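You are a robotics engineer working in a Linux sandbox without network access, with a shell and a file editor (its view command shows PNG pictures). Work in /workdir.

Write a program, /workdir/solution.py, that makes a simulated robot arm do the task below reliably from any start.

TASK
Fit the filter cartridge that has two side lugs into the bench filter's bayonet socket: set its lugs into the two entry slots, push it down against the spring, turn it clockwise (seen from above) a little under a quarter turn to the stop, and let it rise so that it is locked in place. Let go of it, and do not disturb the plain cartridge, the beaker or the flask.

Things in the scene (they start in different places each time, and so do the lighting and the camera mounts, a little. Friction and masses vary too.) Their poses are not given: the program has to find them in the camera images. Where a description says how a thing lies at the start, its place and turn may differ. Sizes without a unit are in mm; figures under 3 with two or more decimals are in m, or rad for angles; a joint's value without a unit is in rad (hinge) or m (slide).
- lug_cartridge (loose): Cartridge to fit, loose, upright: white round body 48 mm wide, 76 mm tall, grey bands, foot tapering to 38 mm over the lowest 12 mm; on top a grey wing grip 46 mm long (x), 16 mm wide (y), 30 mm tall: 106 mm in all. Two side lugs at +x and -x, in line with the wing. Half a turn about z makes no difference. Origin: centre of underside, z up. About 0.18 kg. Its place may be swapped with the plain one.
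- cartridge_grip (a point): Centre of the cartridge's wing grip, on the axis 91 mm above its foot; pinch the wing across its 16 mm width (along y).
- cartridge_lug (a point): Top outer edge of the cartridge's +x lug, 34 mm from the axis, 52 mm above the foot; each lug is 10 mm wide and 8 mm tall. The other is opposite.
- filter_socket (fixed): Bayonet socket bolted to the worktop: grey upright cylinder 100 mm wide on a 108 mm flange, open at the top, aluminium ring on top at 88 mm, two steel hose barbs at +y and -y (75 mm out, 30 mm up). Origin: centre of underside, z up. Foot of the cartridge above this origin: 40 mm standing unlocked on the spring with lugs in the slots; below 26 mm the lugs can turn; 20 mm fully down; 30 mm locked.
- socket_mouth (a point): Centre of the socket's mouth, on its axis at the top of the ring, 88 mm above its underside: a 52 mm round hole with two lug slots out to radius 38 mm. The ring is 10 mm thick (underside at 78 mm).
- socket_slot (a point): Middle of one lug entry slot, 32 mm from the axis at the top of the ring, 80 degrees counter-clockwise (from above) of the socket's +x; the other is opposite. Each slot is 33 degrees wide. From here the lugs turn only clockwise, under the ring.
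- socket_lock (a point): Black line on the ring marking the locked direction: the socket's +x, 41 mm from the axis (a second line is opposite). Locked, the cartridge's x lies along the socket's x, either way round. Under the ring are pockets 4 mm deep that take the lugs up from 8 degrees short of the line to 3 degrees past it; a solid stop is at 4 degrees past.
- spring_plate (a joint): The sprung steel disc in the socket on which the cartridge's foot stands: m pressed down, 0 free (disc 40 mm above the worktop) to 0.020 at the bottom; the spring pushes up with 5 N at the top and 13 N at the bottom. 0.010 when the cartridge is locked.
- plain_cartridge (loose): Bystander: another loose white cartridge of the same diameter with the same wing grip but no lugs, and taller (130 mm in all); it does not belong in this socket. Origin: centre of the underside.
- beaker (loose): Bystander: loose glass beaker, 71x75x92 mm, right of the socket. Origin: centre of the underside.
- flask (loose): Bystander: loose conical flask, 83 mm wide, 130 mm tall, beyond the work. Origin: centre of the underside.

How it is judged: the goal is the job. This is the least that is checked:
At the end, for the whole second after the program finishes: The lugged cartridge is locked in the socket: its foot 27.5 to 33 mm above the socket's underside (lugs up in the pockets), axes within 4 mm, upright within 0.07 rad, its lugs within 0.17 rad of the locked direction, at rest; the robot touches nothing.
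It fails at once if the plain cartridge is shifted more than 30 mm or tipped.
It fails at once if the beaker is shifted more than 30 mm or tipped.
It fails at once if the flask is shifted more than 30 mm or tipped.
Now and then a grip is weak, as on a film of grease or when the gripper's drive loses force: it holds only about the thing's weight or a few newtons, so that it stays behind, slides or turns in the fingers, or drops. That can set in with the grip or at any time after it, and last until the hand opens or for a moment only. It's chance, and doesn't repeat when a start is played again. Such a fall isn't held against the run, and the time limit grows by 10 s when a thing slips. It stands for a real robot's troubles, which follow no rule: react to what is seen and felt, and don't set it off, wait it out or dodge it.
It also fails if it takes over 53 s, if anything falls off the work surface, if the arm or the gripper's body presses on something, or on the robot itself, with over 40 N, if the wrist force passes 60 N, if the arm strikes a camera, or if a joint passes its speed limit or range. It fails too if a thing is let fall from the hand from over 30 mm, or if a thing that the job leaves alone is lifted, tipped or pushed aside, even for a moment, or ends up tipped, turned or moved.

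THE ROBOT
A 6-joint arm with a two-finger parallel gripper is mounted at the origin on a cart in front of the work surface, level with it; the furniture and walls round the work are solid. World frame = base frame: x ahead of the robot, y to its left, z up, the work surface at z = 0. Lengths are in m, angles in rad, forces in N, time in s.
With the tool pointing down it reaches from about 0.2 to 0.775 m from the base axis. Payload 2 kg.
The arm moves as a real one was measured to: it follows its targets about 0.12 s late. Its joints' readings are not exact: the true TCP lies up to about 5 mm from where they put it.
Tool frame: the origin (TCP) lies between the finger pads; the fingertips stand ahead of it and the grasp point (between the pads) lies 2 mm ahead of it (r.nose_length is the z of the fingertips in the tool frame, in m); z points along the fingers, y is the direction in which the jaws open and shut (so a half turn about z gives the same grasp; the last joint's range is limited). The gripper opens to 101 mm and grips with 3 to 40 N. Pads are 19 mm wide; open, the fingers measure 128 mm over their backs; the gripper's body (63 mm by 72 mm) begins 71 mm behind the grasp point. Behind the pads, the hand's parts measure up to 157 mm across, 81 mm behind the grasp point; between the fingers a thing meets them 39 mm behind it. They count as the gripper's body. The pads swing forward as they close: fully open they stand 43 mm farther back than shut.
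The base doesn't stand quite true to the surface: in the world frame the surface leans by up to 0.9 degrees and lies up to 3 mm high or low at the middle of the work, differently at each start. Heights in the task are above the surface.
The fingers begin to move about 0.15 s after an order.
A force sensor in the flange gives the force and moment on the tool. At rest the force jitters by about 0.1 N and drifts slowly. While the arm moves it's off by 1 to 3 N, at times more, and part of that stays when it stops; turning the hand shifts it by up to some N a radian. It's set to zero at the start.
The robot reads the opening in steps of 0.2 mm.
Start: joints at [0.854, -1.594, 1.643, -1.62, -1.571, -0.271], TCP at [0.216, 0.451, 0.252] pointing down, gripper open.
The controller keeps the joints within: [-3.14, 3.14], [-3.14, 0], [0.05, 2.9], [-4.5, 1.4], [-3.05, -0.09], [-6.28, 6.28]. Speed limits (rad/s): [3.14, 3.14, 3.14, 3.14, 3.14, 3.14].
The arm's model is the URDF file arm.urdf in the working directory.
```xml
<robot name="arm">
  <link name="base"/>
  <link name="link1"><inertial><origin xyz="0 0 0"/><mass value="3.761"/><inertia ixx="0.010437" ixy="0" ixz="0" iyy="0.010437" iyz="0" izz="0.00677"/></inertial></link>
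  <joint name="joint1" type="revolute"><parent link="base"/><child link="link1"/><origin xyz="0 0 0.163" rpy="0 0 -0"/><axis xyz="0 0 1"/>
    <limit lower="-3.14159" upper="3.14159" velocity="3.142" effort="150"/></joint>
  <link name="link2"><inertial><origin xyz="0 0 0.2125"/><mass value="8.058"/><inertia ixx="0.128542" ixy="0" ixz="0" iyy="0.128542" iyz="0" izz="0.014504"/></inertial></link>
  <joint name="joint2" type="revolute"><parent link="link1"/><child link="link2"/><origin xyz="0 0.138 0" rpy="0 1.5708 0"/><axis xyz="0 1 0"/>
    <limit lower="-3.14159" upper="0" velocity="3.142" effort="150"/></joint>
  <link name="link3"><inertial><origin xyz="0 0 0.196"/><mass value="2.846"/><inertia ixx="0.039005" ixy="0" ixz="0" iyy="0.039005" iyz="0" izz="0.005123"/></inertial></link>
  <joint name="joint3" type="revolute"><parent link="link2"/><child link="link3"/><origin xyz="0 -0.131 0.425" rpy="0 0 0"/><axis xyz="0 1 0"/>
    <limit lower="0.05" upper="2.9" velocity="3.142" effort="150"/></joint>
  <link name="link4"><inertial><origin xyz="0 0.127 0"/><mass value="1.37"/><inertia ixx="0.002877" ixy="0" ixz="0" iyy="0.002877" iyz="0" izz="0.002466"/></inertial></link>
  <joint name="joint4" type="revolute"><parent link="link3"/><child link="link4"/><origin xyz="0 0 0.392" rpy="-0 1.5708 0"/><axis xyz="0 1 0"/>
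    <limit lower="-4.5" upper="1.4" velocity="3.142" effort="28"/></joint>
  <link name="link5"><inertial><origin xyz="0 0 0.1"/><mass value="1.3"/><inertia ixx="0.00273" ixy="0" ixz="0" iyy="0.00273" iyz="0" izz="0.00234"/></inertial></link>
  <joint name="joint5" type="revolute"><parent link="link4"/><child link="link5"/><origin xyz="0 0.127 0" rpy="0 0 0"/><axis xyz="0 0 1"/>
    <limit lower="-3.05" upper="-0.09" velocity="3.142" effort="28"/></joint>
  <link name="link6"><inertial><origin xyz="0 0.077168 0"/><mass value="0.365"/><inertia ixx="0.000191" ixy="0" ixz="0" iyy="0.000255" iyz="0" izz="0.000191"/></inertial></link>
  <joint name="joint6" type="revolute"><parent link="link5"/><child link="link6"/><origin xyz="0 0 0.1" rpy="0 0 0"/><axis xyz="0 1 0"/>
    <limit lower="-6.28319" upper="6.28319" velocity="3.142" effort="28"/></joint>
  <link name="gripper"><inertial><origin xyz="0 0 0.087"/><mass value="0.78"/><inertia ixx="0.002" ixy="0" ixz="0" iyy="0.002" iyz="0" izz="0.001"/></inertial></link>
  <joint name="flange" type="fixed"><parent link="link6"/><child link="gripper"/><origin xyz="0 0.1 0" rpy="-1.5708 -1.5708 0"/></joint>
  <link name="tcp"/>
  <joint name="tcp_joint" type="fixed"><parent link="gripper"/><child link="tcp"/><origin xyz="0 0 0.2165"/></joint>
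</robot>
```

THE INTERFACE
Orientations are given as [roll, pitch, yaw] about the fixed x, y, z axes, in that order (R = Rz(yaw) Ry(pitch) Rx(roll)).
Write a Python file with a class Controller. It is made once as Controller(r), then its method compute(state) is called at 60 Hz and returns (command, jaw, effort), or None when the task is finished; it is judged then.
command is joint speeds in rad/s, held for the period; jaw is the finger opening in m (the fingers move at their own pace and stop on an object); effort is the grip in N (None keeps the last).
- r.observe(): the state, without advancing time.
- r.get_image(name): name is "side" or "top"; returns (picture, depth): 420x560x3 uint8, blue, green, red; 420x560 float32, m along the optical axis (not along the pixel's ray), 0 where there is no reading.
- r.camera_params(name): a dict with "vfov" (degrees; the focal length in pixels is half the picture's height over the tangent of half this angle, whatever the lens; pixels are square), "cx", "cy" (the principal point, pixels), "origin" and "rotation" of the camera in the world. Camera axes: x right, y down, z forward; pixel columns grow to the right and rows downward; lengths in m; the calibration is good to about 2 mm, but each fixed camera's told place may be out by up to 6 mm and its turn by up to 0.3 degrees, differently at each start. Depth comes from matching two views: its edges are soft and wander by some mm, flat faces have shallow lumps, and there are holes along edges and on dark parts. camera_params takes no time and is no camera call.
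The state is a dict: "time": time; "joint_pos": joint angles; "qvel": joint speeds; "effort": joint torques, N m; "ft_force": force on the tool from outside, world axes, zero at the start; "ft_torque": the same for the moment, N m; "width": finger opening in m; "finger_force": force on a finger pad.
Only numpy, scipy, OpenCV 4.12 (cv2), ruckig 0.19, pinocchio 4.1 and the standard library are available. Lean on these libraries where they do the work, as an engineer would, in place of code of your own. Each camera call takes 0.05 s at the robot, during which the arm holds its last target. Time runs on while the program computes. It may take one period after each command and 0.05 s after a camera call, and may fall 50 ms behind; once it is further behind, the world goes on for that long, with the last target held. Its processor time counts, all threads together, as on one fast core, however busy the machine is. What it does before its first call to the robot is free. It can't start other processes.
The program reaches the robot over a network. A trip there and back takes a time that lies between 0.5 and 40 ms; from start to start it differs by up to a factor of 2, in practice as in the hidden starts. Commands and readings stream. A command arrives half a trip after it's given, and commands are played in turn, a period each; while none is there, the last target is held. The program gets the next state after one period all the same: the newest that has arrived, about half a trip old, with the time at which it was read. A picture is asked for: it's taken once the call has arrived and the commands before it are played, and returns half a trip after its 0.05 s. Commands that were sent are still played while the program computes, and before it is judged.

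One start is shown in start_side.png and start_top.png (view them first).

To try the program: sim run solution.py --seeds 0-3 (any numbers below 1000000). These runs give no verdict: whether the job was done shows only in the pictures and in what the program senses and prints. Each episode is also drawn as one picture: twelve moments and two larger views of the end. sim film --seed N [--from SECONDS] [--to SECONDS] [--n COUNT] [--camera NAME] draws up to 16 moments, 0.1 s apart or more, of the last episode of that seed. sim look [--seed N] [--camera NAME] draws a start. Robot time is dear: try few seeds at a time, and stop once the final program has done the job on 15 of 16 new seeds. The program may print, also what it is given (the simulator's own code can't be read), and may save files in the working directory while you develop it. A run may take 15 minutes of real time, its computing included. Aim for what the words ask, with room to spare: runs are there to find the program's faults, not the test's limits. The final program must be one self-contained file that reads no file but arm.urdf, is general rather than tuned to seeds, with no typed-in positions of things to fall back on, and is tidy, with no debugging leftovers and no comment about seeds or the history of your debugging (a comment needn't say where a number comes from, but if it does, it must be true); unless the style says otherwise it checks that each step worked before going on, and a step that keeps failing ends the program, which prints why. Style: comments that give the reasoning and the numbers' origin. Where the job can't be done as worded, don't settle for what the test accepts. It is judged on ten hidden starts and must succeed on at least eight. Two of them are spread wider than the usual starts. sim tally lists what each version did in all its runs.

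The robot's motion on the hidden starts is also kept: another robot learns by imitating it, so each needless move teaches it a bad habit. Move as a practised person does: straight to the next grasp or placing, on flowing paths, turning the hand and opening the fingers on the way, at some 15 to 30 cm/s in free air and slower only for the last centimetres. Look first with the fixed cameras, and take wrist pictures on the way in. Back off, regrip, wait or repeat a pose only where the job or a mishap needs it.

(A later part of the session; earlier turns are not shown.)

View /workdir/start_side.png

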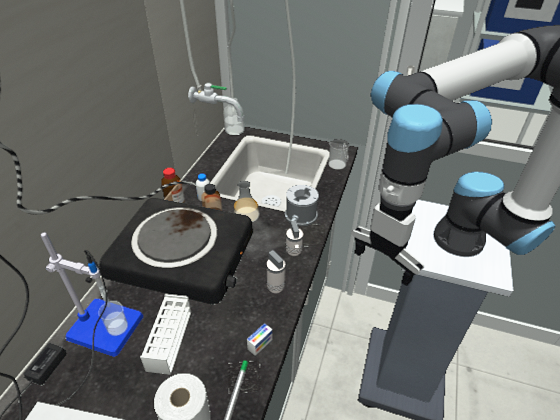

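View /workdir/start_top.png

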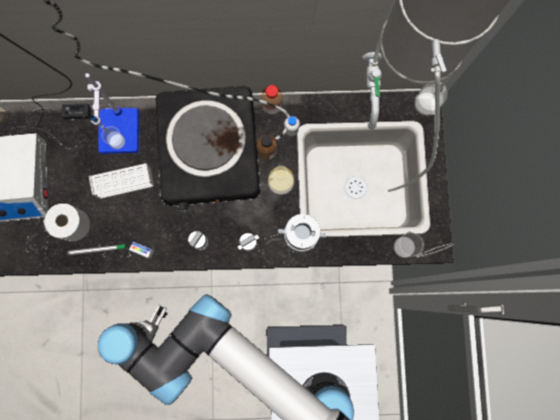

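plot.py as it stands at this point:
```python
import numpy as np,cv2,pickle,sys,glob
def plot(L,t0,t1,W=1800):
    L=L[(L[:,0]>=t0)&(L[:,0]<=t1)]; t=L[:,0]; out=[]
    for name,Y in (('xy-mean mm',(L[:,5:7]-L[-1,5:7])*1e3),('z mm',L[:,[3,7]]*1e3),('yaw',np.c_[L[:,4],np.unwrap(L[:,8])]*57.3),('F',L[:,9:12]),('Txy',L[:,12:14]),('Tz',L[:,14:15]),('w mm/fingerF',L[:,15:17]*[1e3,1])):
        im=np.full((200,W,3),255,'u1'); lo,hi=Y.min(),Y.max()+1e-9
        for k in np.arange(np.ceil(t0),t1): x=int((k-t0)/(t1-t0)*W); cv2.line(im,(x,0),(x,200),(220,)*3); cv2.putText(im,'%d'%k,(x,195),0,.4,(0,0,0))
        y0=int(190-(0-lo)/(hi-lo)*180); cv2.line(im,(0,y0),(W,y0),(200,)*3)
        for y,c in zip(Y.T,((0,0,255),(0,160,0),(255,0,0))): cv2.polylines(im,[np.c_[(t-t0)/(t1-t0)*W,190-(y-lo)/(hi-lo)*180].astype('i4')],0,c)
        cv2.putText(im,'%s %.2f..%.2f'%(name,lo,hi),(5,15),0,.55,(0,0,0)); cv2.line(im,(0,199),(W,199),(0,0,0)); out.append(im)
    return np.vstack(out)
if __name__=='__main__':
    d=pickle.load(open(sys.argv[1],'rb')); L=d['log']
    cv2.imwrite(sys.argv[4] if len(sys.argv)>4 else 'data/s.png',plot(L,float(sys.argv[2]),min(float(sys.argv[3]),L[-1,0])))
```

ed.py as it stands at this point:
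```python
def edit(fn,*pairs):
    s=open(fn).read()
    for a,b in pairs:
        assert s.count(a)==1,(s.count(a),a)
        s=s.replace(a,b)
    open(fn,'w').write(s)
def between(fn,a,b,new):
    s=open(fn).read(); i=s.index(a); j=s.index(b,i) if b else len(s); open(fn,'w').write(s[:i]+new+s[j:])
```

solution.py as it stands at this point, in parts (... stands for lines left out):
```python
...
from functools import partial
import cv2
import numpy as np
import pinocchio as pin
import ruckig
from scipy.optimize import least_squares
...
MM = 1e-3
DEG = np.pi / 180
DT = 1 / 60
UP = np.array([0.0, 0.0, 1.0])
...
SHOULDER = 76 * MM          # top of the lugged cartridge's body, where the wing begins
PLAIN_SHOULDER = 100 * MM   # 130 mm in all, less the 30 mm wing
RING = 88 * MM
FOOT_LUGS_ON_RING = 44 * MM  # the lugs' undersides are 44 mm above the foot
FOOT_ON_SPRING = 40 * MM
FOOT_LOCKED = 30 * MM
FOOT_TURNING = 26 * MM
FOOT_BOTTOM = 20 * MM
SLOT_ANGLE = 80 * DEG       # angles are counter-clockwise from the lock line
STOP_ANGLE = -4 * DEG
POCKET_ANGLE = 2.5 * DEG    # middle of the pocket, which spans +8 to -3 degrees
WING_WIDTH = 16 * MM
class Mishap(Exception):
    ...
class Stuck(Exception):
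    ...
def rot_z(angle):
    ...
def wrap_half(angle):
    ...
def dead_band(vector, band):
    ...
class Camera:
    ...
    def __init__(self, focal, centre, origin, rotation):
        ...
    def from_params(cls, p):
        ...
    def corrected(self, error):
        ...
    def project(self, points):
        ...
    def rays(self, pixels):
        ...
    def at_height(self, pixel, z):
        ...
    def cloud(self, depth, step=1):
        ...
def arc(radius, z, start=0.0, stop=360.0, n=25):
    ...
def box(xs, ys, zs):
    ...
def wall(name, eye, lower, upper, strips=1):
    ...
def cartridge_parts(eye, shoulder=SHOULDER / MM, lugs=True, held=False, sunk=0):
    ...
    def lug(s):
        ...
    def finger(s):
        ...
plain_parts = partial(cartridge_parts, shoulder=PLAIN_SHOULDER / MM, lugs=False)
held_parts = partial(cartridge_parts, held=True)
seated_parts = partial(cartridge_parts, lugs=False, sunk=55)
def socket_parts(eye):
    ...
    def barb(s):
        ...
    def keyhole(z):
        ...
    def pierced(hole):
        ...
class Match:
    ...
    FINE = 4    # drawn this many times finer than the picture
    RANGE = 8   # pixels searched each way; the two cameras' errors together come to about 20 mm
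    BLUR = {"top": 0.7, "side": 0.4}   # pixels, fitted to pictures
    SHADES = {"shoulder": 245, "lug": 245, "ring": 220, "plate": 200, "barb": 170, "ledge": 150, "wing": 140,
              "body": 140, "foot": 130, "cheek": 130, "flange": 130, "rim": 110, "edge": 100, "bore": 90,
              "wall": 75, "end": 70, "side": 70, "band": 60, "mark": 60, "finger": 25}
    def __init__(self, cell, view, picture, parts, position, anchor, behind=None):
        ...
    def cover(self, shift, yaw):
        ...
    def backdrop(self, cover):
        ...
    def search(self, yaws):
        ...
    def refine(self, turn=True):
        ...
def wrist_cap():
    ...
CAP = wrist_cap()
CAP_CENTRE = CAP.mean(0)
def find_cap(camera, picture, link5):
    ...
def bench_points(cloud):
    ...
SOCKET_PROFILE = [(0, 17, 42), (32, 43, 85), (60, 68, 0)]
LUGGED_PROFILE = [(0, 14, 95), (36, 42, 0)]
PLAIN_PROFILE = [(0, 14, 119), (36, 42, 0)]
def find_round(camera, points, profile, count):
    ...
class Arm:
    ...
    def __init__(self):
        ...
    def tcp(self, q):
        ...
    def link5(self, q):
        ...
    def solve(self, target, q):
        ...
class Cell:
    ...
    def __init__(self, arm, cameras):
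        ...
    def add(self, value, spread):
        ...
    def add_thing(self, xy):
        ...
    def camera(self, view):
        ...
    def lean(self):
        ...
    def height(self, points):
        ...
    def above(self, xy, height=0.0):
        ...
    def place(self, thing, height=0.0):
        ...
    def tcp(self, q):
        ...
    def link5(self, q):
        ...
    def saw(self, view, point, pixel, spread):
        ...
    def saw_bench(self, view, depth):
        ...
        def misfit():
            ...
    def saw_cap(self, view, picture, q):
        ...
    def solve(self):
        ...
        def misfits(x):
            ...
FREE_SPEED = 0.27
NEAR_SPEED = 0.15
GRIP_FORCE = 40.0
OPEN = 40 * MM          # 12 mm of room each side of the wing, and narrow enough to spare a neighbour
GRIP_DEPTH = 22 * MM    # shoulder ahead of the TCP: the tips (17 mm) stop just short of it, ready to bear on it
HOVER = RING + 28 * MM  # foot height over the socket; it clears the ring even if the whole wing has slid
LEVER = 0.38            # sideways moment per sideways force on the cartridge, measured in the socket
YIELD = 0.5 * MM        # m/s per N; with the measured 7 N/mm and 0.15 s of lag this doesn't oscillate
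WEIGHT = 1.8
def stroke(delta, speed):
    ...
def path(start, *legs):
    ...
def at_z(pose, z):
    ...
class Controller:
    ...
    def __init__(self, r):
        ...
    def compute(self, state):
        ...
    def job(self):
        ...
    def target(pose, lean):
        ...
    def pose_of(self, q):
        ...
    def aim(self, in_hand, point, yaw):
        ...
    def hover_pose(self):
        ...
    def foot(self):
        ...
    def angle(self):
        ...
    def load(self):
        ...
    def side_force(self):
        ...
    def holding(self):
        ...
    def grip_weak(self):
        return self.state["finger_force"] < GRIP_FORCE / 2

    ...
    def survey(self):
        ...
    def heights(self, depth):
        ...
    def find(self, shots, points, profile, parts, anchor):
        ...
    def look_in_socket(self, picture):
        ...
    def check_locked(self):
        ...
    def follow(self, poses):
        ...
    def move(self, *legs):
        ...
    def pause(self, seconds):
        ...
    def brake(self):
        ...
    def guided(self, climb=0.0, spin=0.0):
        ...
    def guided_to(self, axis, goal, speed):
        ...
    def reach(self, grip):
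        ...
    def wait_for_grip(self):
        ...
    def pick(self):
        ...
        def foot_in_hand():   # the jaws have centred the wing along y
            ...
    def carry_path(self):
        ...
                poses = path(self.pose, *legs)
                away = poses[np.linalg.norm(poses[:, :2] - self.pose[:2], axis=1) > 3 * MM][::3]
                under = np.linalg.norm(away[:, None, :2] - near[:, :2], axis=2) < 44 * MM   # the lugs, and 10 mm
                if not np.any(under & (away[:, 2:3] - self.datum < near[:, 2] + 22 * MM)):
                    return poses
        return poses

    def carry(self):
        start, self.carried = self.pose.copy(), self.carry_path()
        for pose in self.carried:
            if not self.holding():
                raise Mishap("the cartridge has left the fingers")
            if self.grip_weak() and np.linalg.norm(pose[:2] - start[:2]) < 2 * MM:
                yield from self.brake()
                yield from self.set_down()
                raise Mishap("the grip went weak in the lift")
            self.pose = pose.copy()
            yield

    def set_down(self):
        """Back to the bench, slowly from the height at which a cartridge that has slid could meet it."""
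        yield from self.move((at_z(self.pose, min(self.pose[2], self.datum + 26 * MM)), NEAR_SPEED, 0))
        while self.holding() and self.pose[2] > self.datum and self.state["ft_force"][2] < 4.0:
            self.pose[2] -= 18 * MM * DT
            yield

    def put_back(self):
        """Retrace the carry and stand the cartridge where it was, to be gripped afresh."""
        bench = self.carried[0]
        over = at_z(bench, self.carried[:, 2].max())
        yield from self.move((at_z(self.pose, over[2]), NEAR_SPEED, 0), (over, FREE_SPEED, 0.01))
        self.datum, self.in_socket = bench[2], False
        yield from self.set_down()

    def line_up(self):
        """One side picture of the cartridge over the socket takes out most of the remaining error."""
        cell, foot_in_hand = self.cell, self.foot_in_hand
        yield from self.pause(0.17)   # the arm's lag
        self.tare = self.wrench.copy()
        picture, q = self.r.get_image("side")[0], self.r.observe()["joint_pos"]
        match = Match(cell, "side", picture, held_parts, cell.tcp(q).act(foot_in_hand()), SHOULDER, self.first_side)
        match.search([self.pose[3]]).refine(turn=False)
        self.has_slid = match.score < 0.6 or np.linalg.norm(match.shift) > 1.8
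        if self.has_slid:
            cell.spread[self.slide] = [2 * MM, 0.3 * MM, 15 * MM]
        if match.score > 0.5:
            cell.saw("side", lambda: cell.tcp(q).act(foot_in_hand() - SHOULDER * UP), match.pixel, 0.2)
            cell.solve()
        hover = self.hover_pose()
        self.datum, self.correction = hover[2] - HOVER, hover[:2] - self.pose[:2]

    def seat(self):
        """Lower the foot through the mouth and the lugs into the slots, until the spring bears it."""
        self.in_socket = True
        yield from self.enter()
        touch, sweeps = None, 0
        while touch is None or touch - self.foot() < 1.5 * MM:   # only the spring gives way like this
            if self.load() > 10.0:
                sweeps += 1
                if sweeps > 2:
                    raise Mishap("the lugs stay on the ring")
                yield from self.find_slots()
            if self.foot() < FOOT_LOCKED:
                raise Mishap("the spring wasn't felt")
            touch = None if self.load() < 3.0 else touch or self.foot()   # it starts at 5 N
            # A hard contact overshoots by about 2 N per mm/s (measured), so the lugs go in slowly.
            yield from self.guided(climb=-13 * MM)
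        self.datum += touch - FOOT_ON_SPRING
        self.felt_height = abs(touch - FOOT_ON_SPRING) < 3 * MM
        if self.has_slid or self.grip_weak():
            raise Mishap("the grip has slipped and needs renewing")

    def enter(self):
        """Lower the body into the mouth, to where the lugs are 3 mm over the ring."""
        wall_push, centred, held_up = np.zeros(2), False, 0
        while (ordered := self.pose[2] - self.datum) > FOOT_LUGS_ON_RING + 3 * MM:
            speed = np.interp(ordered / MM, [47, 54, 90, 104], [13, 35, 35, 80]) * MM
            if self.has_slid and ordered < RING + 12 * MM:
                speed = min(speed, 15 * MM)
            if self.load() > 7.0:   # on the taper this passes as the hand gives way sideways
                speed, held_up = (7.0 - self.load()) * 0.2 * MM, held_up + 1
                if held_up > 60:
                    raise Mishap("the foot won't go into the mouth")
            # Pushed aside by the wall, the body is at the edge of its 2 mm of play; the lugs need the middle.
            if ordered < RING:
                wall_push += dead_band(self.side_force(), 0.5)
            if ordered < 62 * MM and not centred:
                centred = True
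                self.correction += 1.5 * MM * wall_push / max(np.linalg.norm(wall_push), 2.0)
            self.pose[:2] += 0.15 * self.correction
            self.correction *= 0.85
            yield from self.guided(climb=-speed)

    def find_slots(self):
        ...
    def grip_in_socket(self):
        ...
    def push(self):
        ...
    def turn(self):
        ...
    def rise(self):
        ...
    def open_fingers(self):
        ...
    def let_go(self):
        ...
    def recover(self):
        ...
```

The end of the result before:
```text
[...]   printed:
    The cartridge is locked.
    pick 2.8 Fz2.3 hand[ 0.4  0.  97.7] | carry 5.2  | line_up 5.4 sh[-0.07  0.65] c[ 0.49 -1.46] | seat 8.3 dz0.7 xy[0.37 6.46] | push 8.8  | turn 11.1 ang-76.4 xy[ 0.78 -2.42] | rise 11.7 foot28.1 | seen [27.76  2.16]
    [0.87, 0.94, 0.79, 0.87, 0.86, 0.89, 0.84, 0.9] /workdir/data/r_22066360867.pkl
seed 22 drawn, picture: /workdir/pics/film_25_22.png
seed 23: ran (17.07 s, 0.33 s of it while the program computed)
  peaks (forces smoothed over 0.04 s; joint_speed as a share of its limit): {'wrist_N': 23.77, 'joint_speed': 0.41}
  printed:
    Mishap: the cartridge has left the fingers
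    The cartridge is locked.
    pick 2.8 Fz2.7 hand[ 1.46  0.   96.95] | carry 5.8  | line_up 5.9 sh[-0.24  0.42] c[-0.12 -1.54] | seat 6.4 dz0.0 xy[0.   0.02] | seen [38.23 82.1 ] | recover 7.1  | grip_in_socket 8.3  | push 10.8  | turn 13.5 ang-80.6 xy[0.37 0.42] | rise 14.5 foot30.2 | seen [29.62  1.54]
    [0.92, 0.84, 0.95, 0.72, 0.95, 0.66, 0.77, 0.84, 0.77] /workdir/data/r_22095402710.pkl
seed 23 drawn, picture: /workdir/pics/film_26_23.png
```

```bash
cd /workdir; python3 plot.py data/r_21995743420.pkl 2 12 data/a.png; python3 plot.py data/r_22066360867.pkl 5 14 data/b.png
```

View /workdir/data/a.png

View /workdir/data/b.png

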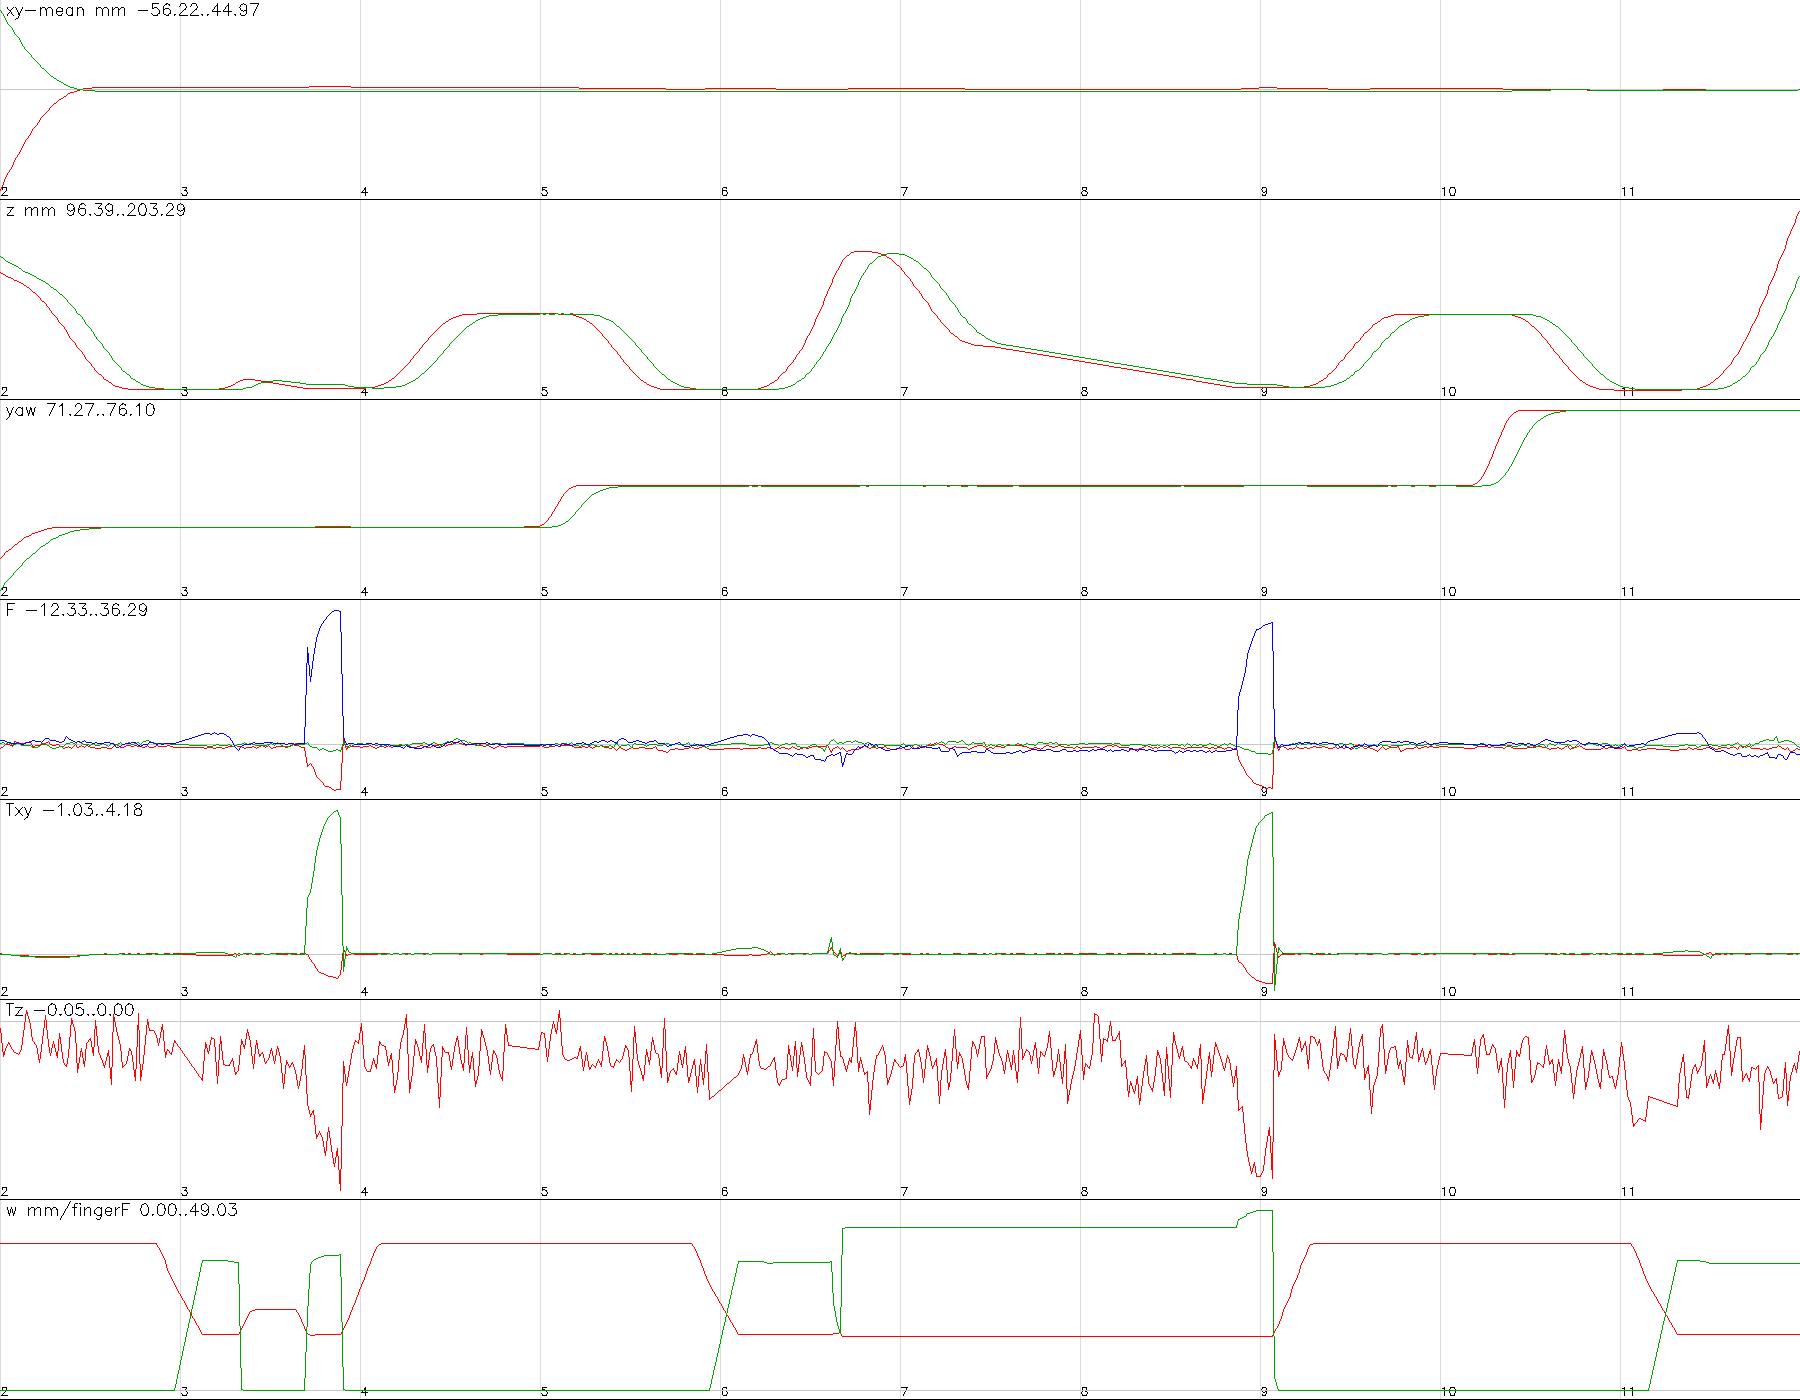

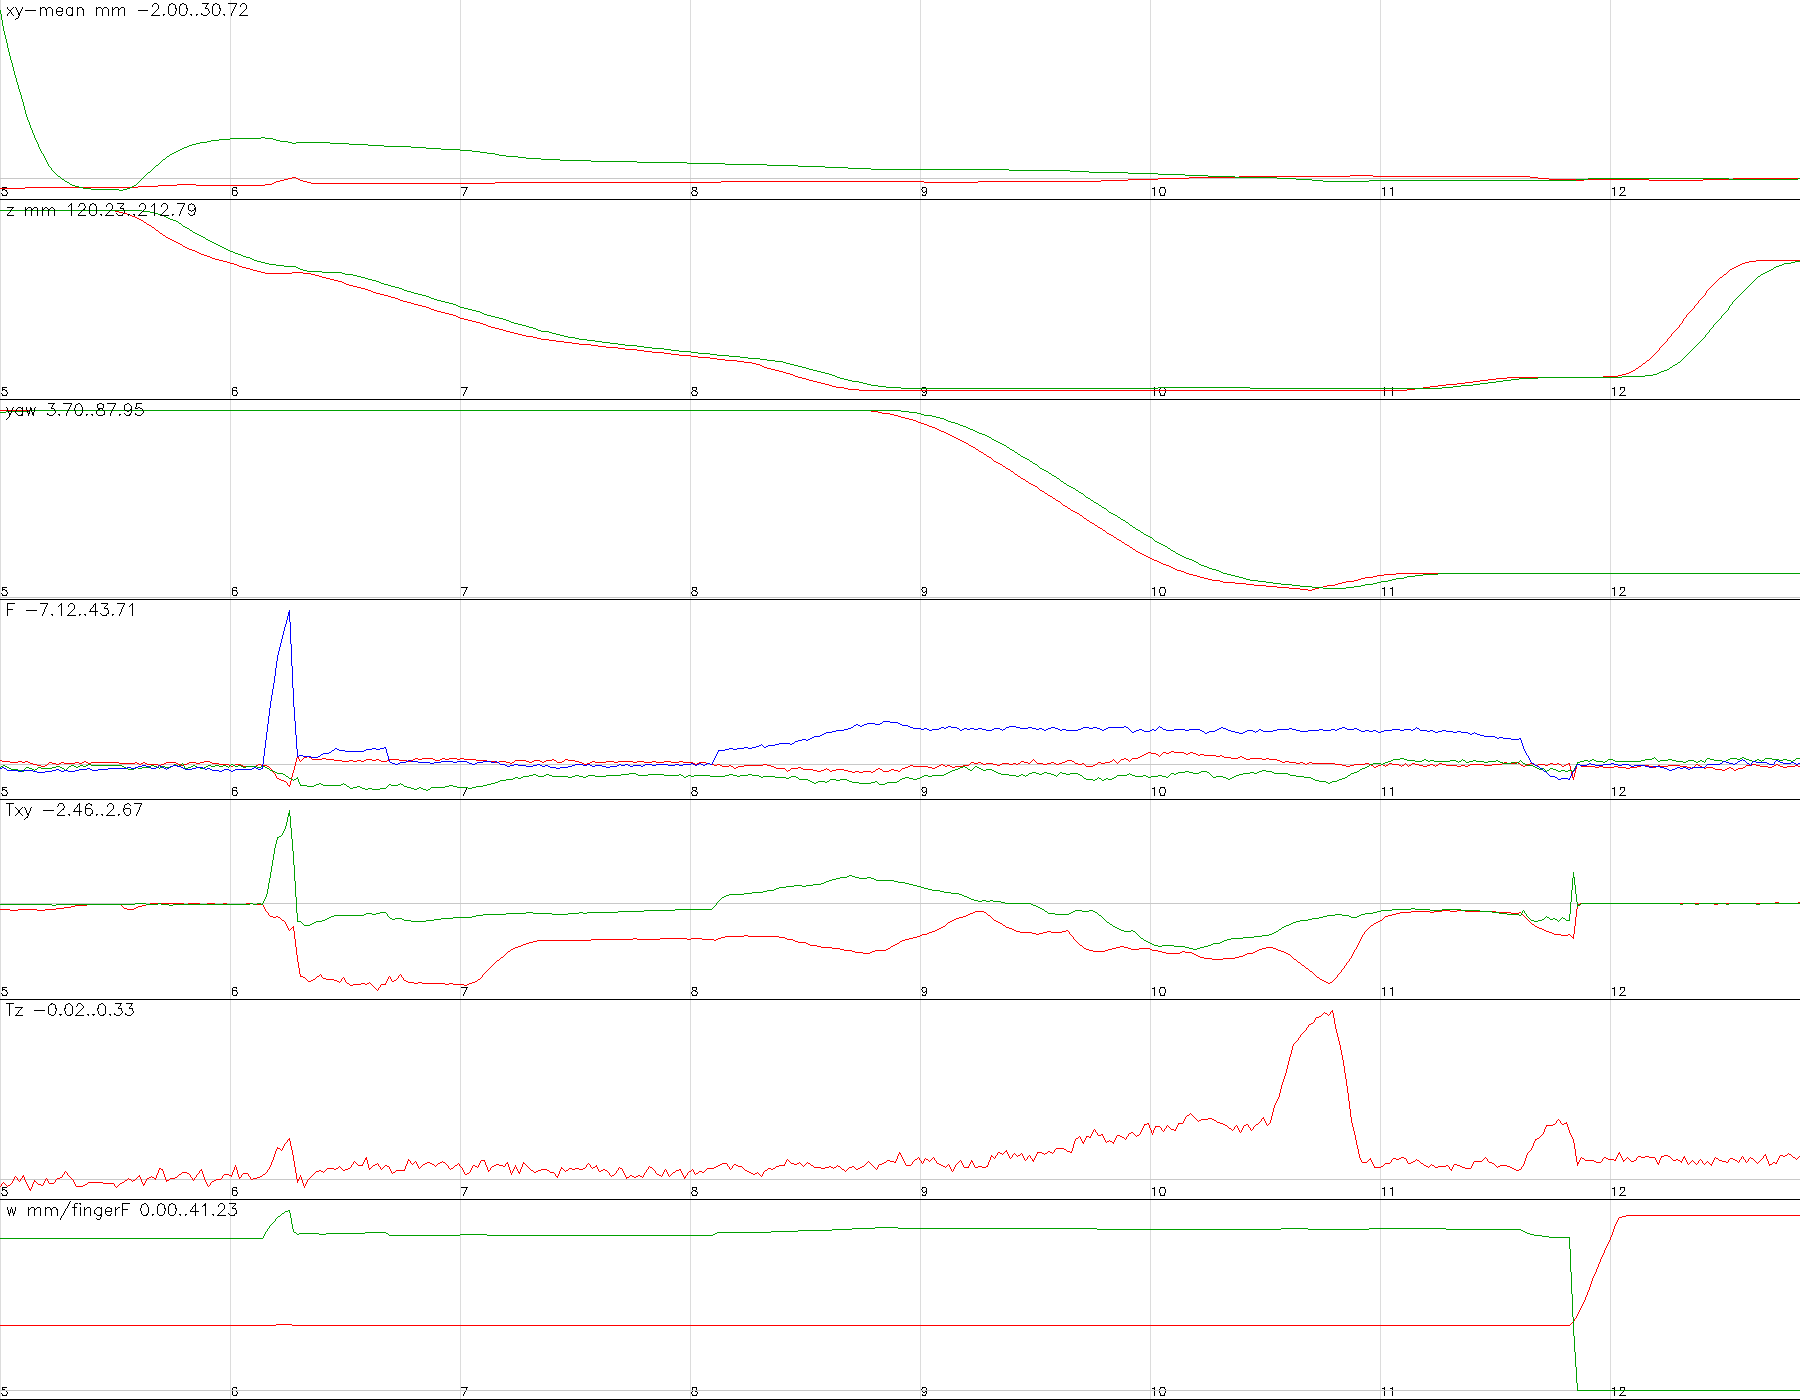

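```bash
cd /workdir; python3 - <<'E'
from ed import *
f='part2.py'
between(f,"    def carry(self)","    def put_back(self)",'''    def carry(self):
        start, self.carried, weak_for = self.pose.copy(), self.carry_path(), 0
        self.has_slid = False
        for pose in self.carried:
            if not self.holding():
                raise Mishap("the cartridge has left the fingers")
            weak_for = weak_for + DT if self.grip_weak() else 0
            self.has_slid |= self.grip_weak()
            # Still over its place, it's best put down again; further on, the socket is the nearest safe place.
            if weak_for > 0.12 and np.linalg.norm(pose[:2] - start[:2]) < 5 * MM:
                yield from self.brake()
                yield from self.set_down()
                raise Mishap("the grip went weak in the lift")
            self.pose = pose.copy()
            yield

    def set_down(self):
        """Back to the bench, slowly from the height at which a cartridge that has slid could meet it."""
        yield from self.move((at_z(self.pose, min(self.pose[2], self.datum + 26 * MM)), NEAR_SPEED, 0))
        while self.holding() and self.pose[2] > self.datum:
            if self.state["ft_force"][2] > 3.0:   # take back what the lagging arm has yet to do
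                yield from self.move((at_z(self.pose, self.datum + self.foot()), NEAR_SPEED, 0))
                return
            self.pose[2] -= 14 * MM * DT
            yield

''')
edit(f,("< GRIP_FORCE / 2","< 0.7 * GRIP_FORCE   # a sound grip reads about 35 N"),
("self.has_slid = match.score < 0.6 or np.linalg.norm(match.shift) > 1.8","self.has_slid |= match.score < 0.6 or np.linalg.norm(match.shift) > 1.5   # a sound grip shows under 1 pixel"),
("        if self.has_slid or self.grip_weak():\n","        if self.grip_weak() or (self.has_slid and self.cell.value[self.slide][2] > 8 * MM):\n"),
("[13, 35, 35, 80]","[13, 32, 32, 80]"))
E
cat part1.py part2.py > solution.py; cat solution.py dev_tail.py > dev.py
python3 - <<'E'
import pickle,glob,numpy as np
for f in sorted(glob.glob('/workdir/data/r_*')):
    L=pickle.load(open(f,'rb'))['log']; m=(L[:,15]<.018)&(L[:,15]>.01)&(L[:,16]>1); print(np.percentile(L[m,16],[1,10,50]).round(1),end='')
E
mk(){ cat solution.py dev_tail.py > f_$1.py; cat >> f_$1.py; }
mk drop <<'E'
def fault(s,o):
    if s.phase=='carry' and not getattr(s,'done',0) and np.linalg.norm(s.pose[:2]-s.p0[:2])>.03: s.bad=1; s.done=1; s.tb=s.state['time']
    if s.phase=='recover': s.bad=0
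    if getattr(s,'bad',0): return o[0],(.018 if s.state['time']-s.tb<.2 else 0.),o[2]
    return o
Controller.fault=fault
E
mk push <<'E'
def fault(s,o):
    if s.phase=='push' and not getattr(s,'done',0): s.bad=1
    if s.phase=='recover' and s.jaw>.03: s.done=1; s.bad=0
    if getattr(s,'bad',0): return o[0],o[1],3.
    return o
Controller.fault=fault
E
(sim run f_drop.py --seeds 24-26; sim run f_push.py --seeds 27) | grep -v ' run$'
```

```text
[34.7 34.7 34.8][34.8 34.8 34.8][34.7 34.7 34.8][21.  22.1 22.2][34.3 34.7 34.8][34.5 34.7 34.8][34.5 34.6 34.7][34.5 34.6 34.7][34.7 34.7 34.8][35.  35.1 35.1][34.7 34.7 34.8][ 5.8 34.9 35. ][34.5 34.5 35.3][34.7 34.7 36. ][34.6 34.6 35.5][34.7 35.2 36.1]seed 24: ran (8.79 s, 0.56 s of it while the program computed)
  peaks (forces smoothed over 0.04 s; joint_speed as a share of its limit): {'wrist_N': 3.72, 'joint_speed': 0.6}
  printed:
    Mishap: the cartridge has left the fingers
    Giving up: the cartridge isn't standing anywhere in reach
    pick 2.7 Fz3.5 hand[-0.57  0.   98.03] | carry 4.2  | seen None | recover 7.2 
    [0.84, 0.91, 0.71, 0.84, 0.76, 0.78, 0.48, 0.27, 0.46, 0.48, 0.45] /workdir/data/r_22164561321.pkl
seed 25: stopped at 10.42 s: the force at the wrist passed 60 N (10.42 s, 0.5 s of it while the program computed)
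  peaks (forces smoothed over 0.04 s; joint_speed as a share of its limit): {'wrist_N': 60.12, 'joint_speed': 0.72}
  printed:
    Mishap: the cartridge has left the fingers
seed 26: ran (9.75 s, 0.57 s of it while the program computed)
  peaks (forces smoothed over 0.04 s; joint_speed as a share of its limit): {'wrist_N': 4.59, 'joint_speed': 0.48}
  printed:
    Mishap: the cartridge has left the fingers
    Giving up: the cartridge isn't standing anywhere in reach
    pick 3.2 Fz3.1 hand[-0.56  0.   97.62] | carry 4.5  | seen None | recover 8.2 
    [0.83, 0.94, 0.81, 0.89, 0.88, 0.86, 0.46, 0.34, 0.53, 0.47, 0.46] /workdir/data/r_22164500325.pkl
seed 24 drawn, picture: /workdir/pics/film_29_24.png
seed 25 drawn, picture: /workdir/pics/film_29_25.png
seed 26 drawn, picture: /workdir/pics/film_29_26.png
seed 27: ran (15.18 s, 0.33 s of it while the program computed)
  peaks (forces smoothed over 0.04 s; joint_speed as a share of its limit): {'wrist_N': 11.47, 'joint_speed': 0.49}
  printed:
    The cartridge is locked.
    pick 2.9 Fz3.8 hand[-0.91  0.   97.55] | carry 5.1  | line_up 5.3 sh[ 0.71 -0.78] c[1.54 1.77] | seat 8.3 dz-1.5 xy[ 0. -0.] | push 8.8  | turn 11.9 ang-78.5 xy[-0.   -1.91] | rise 12.6 foot29.5 | seen [29.78  3.45]
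    [0.93, 0.91, 0.89, 0.79, 0.93, 0.85, 0.83, 0.86] /workdir/data/r_22182426797.pkl
seed 27 drawn, picture: /workdir/pics/film_30_27.png
```

View /workdir/pics/film_29_24.png

View /workdir/pics/film_29_25.png

View /workdir/pics/film_29_26.png

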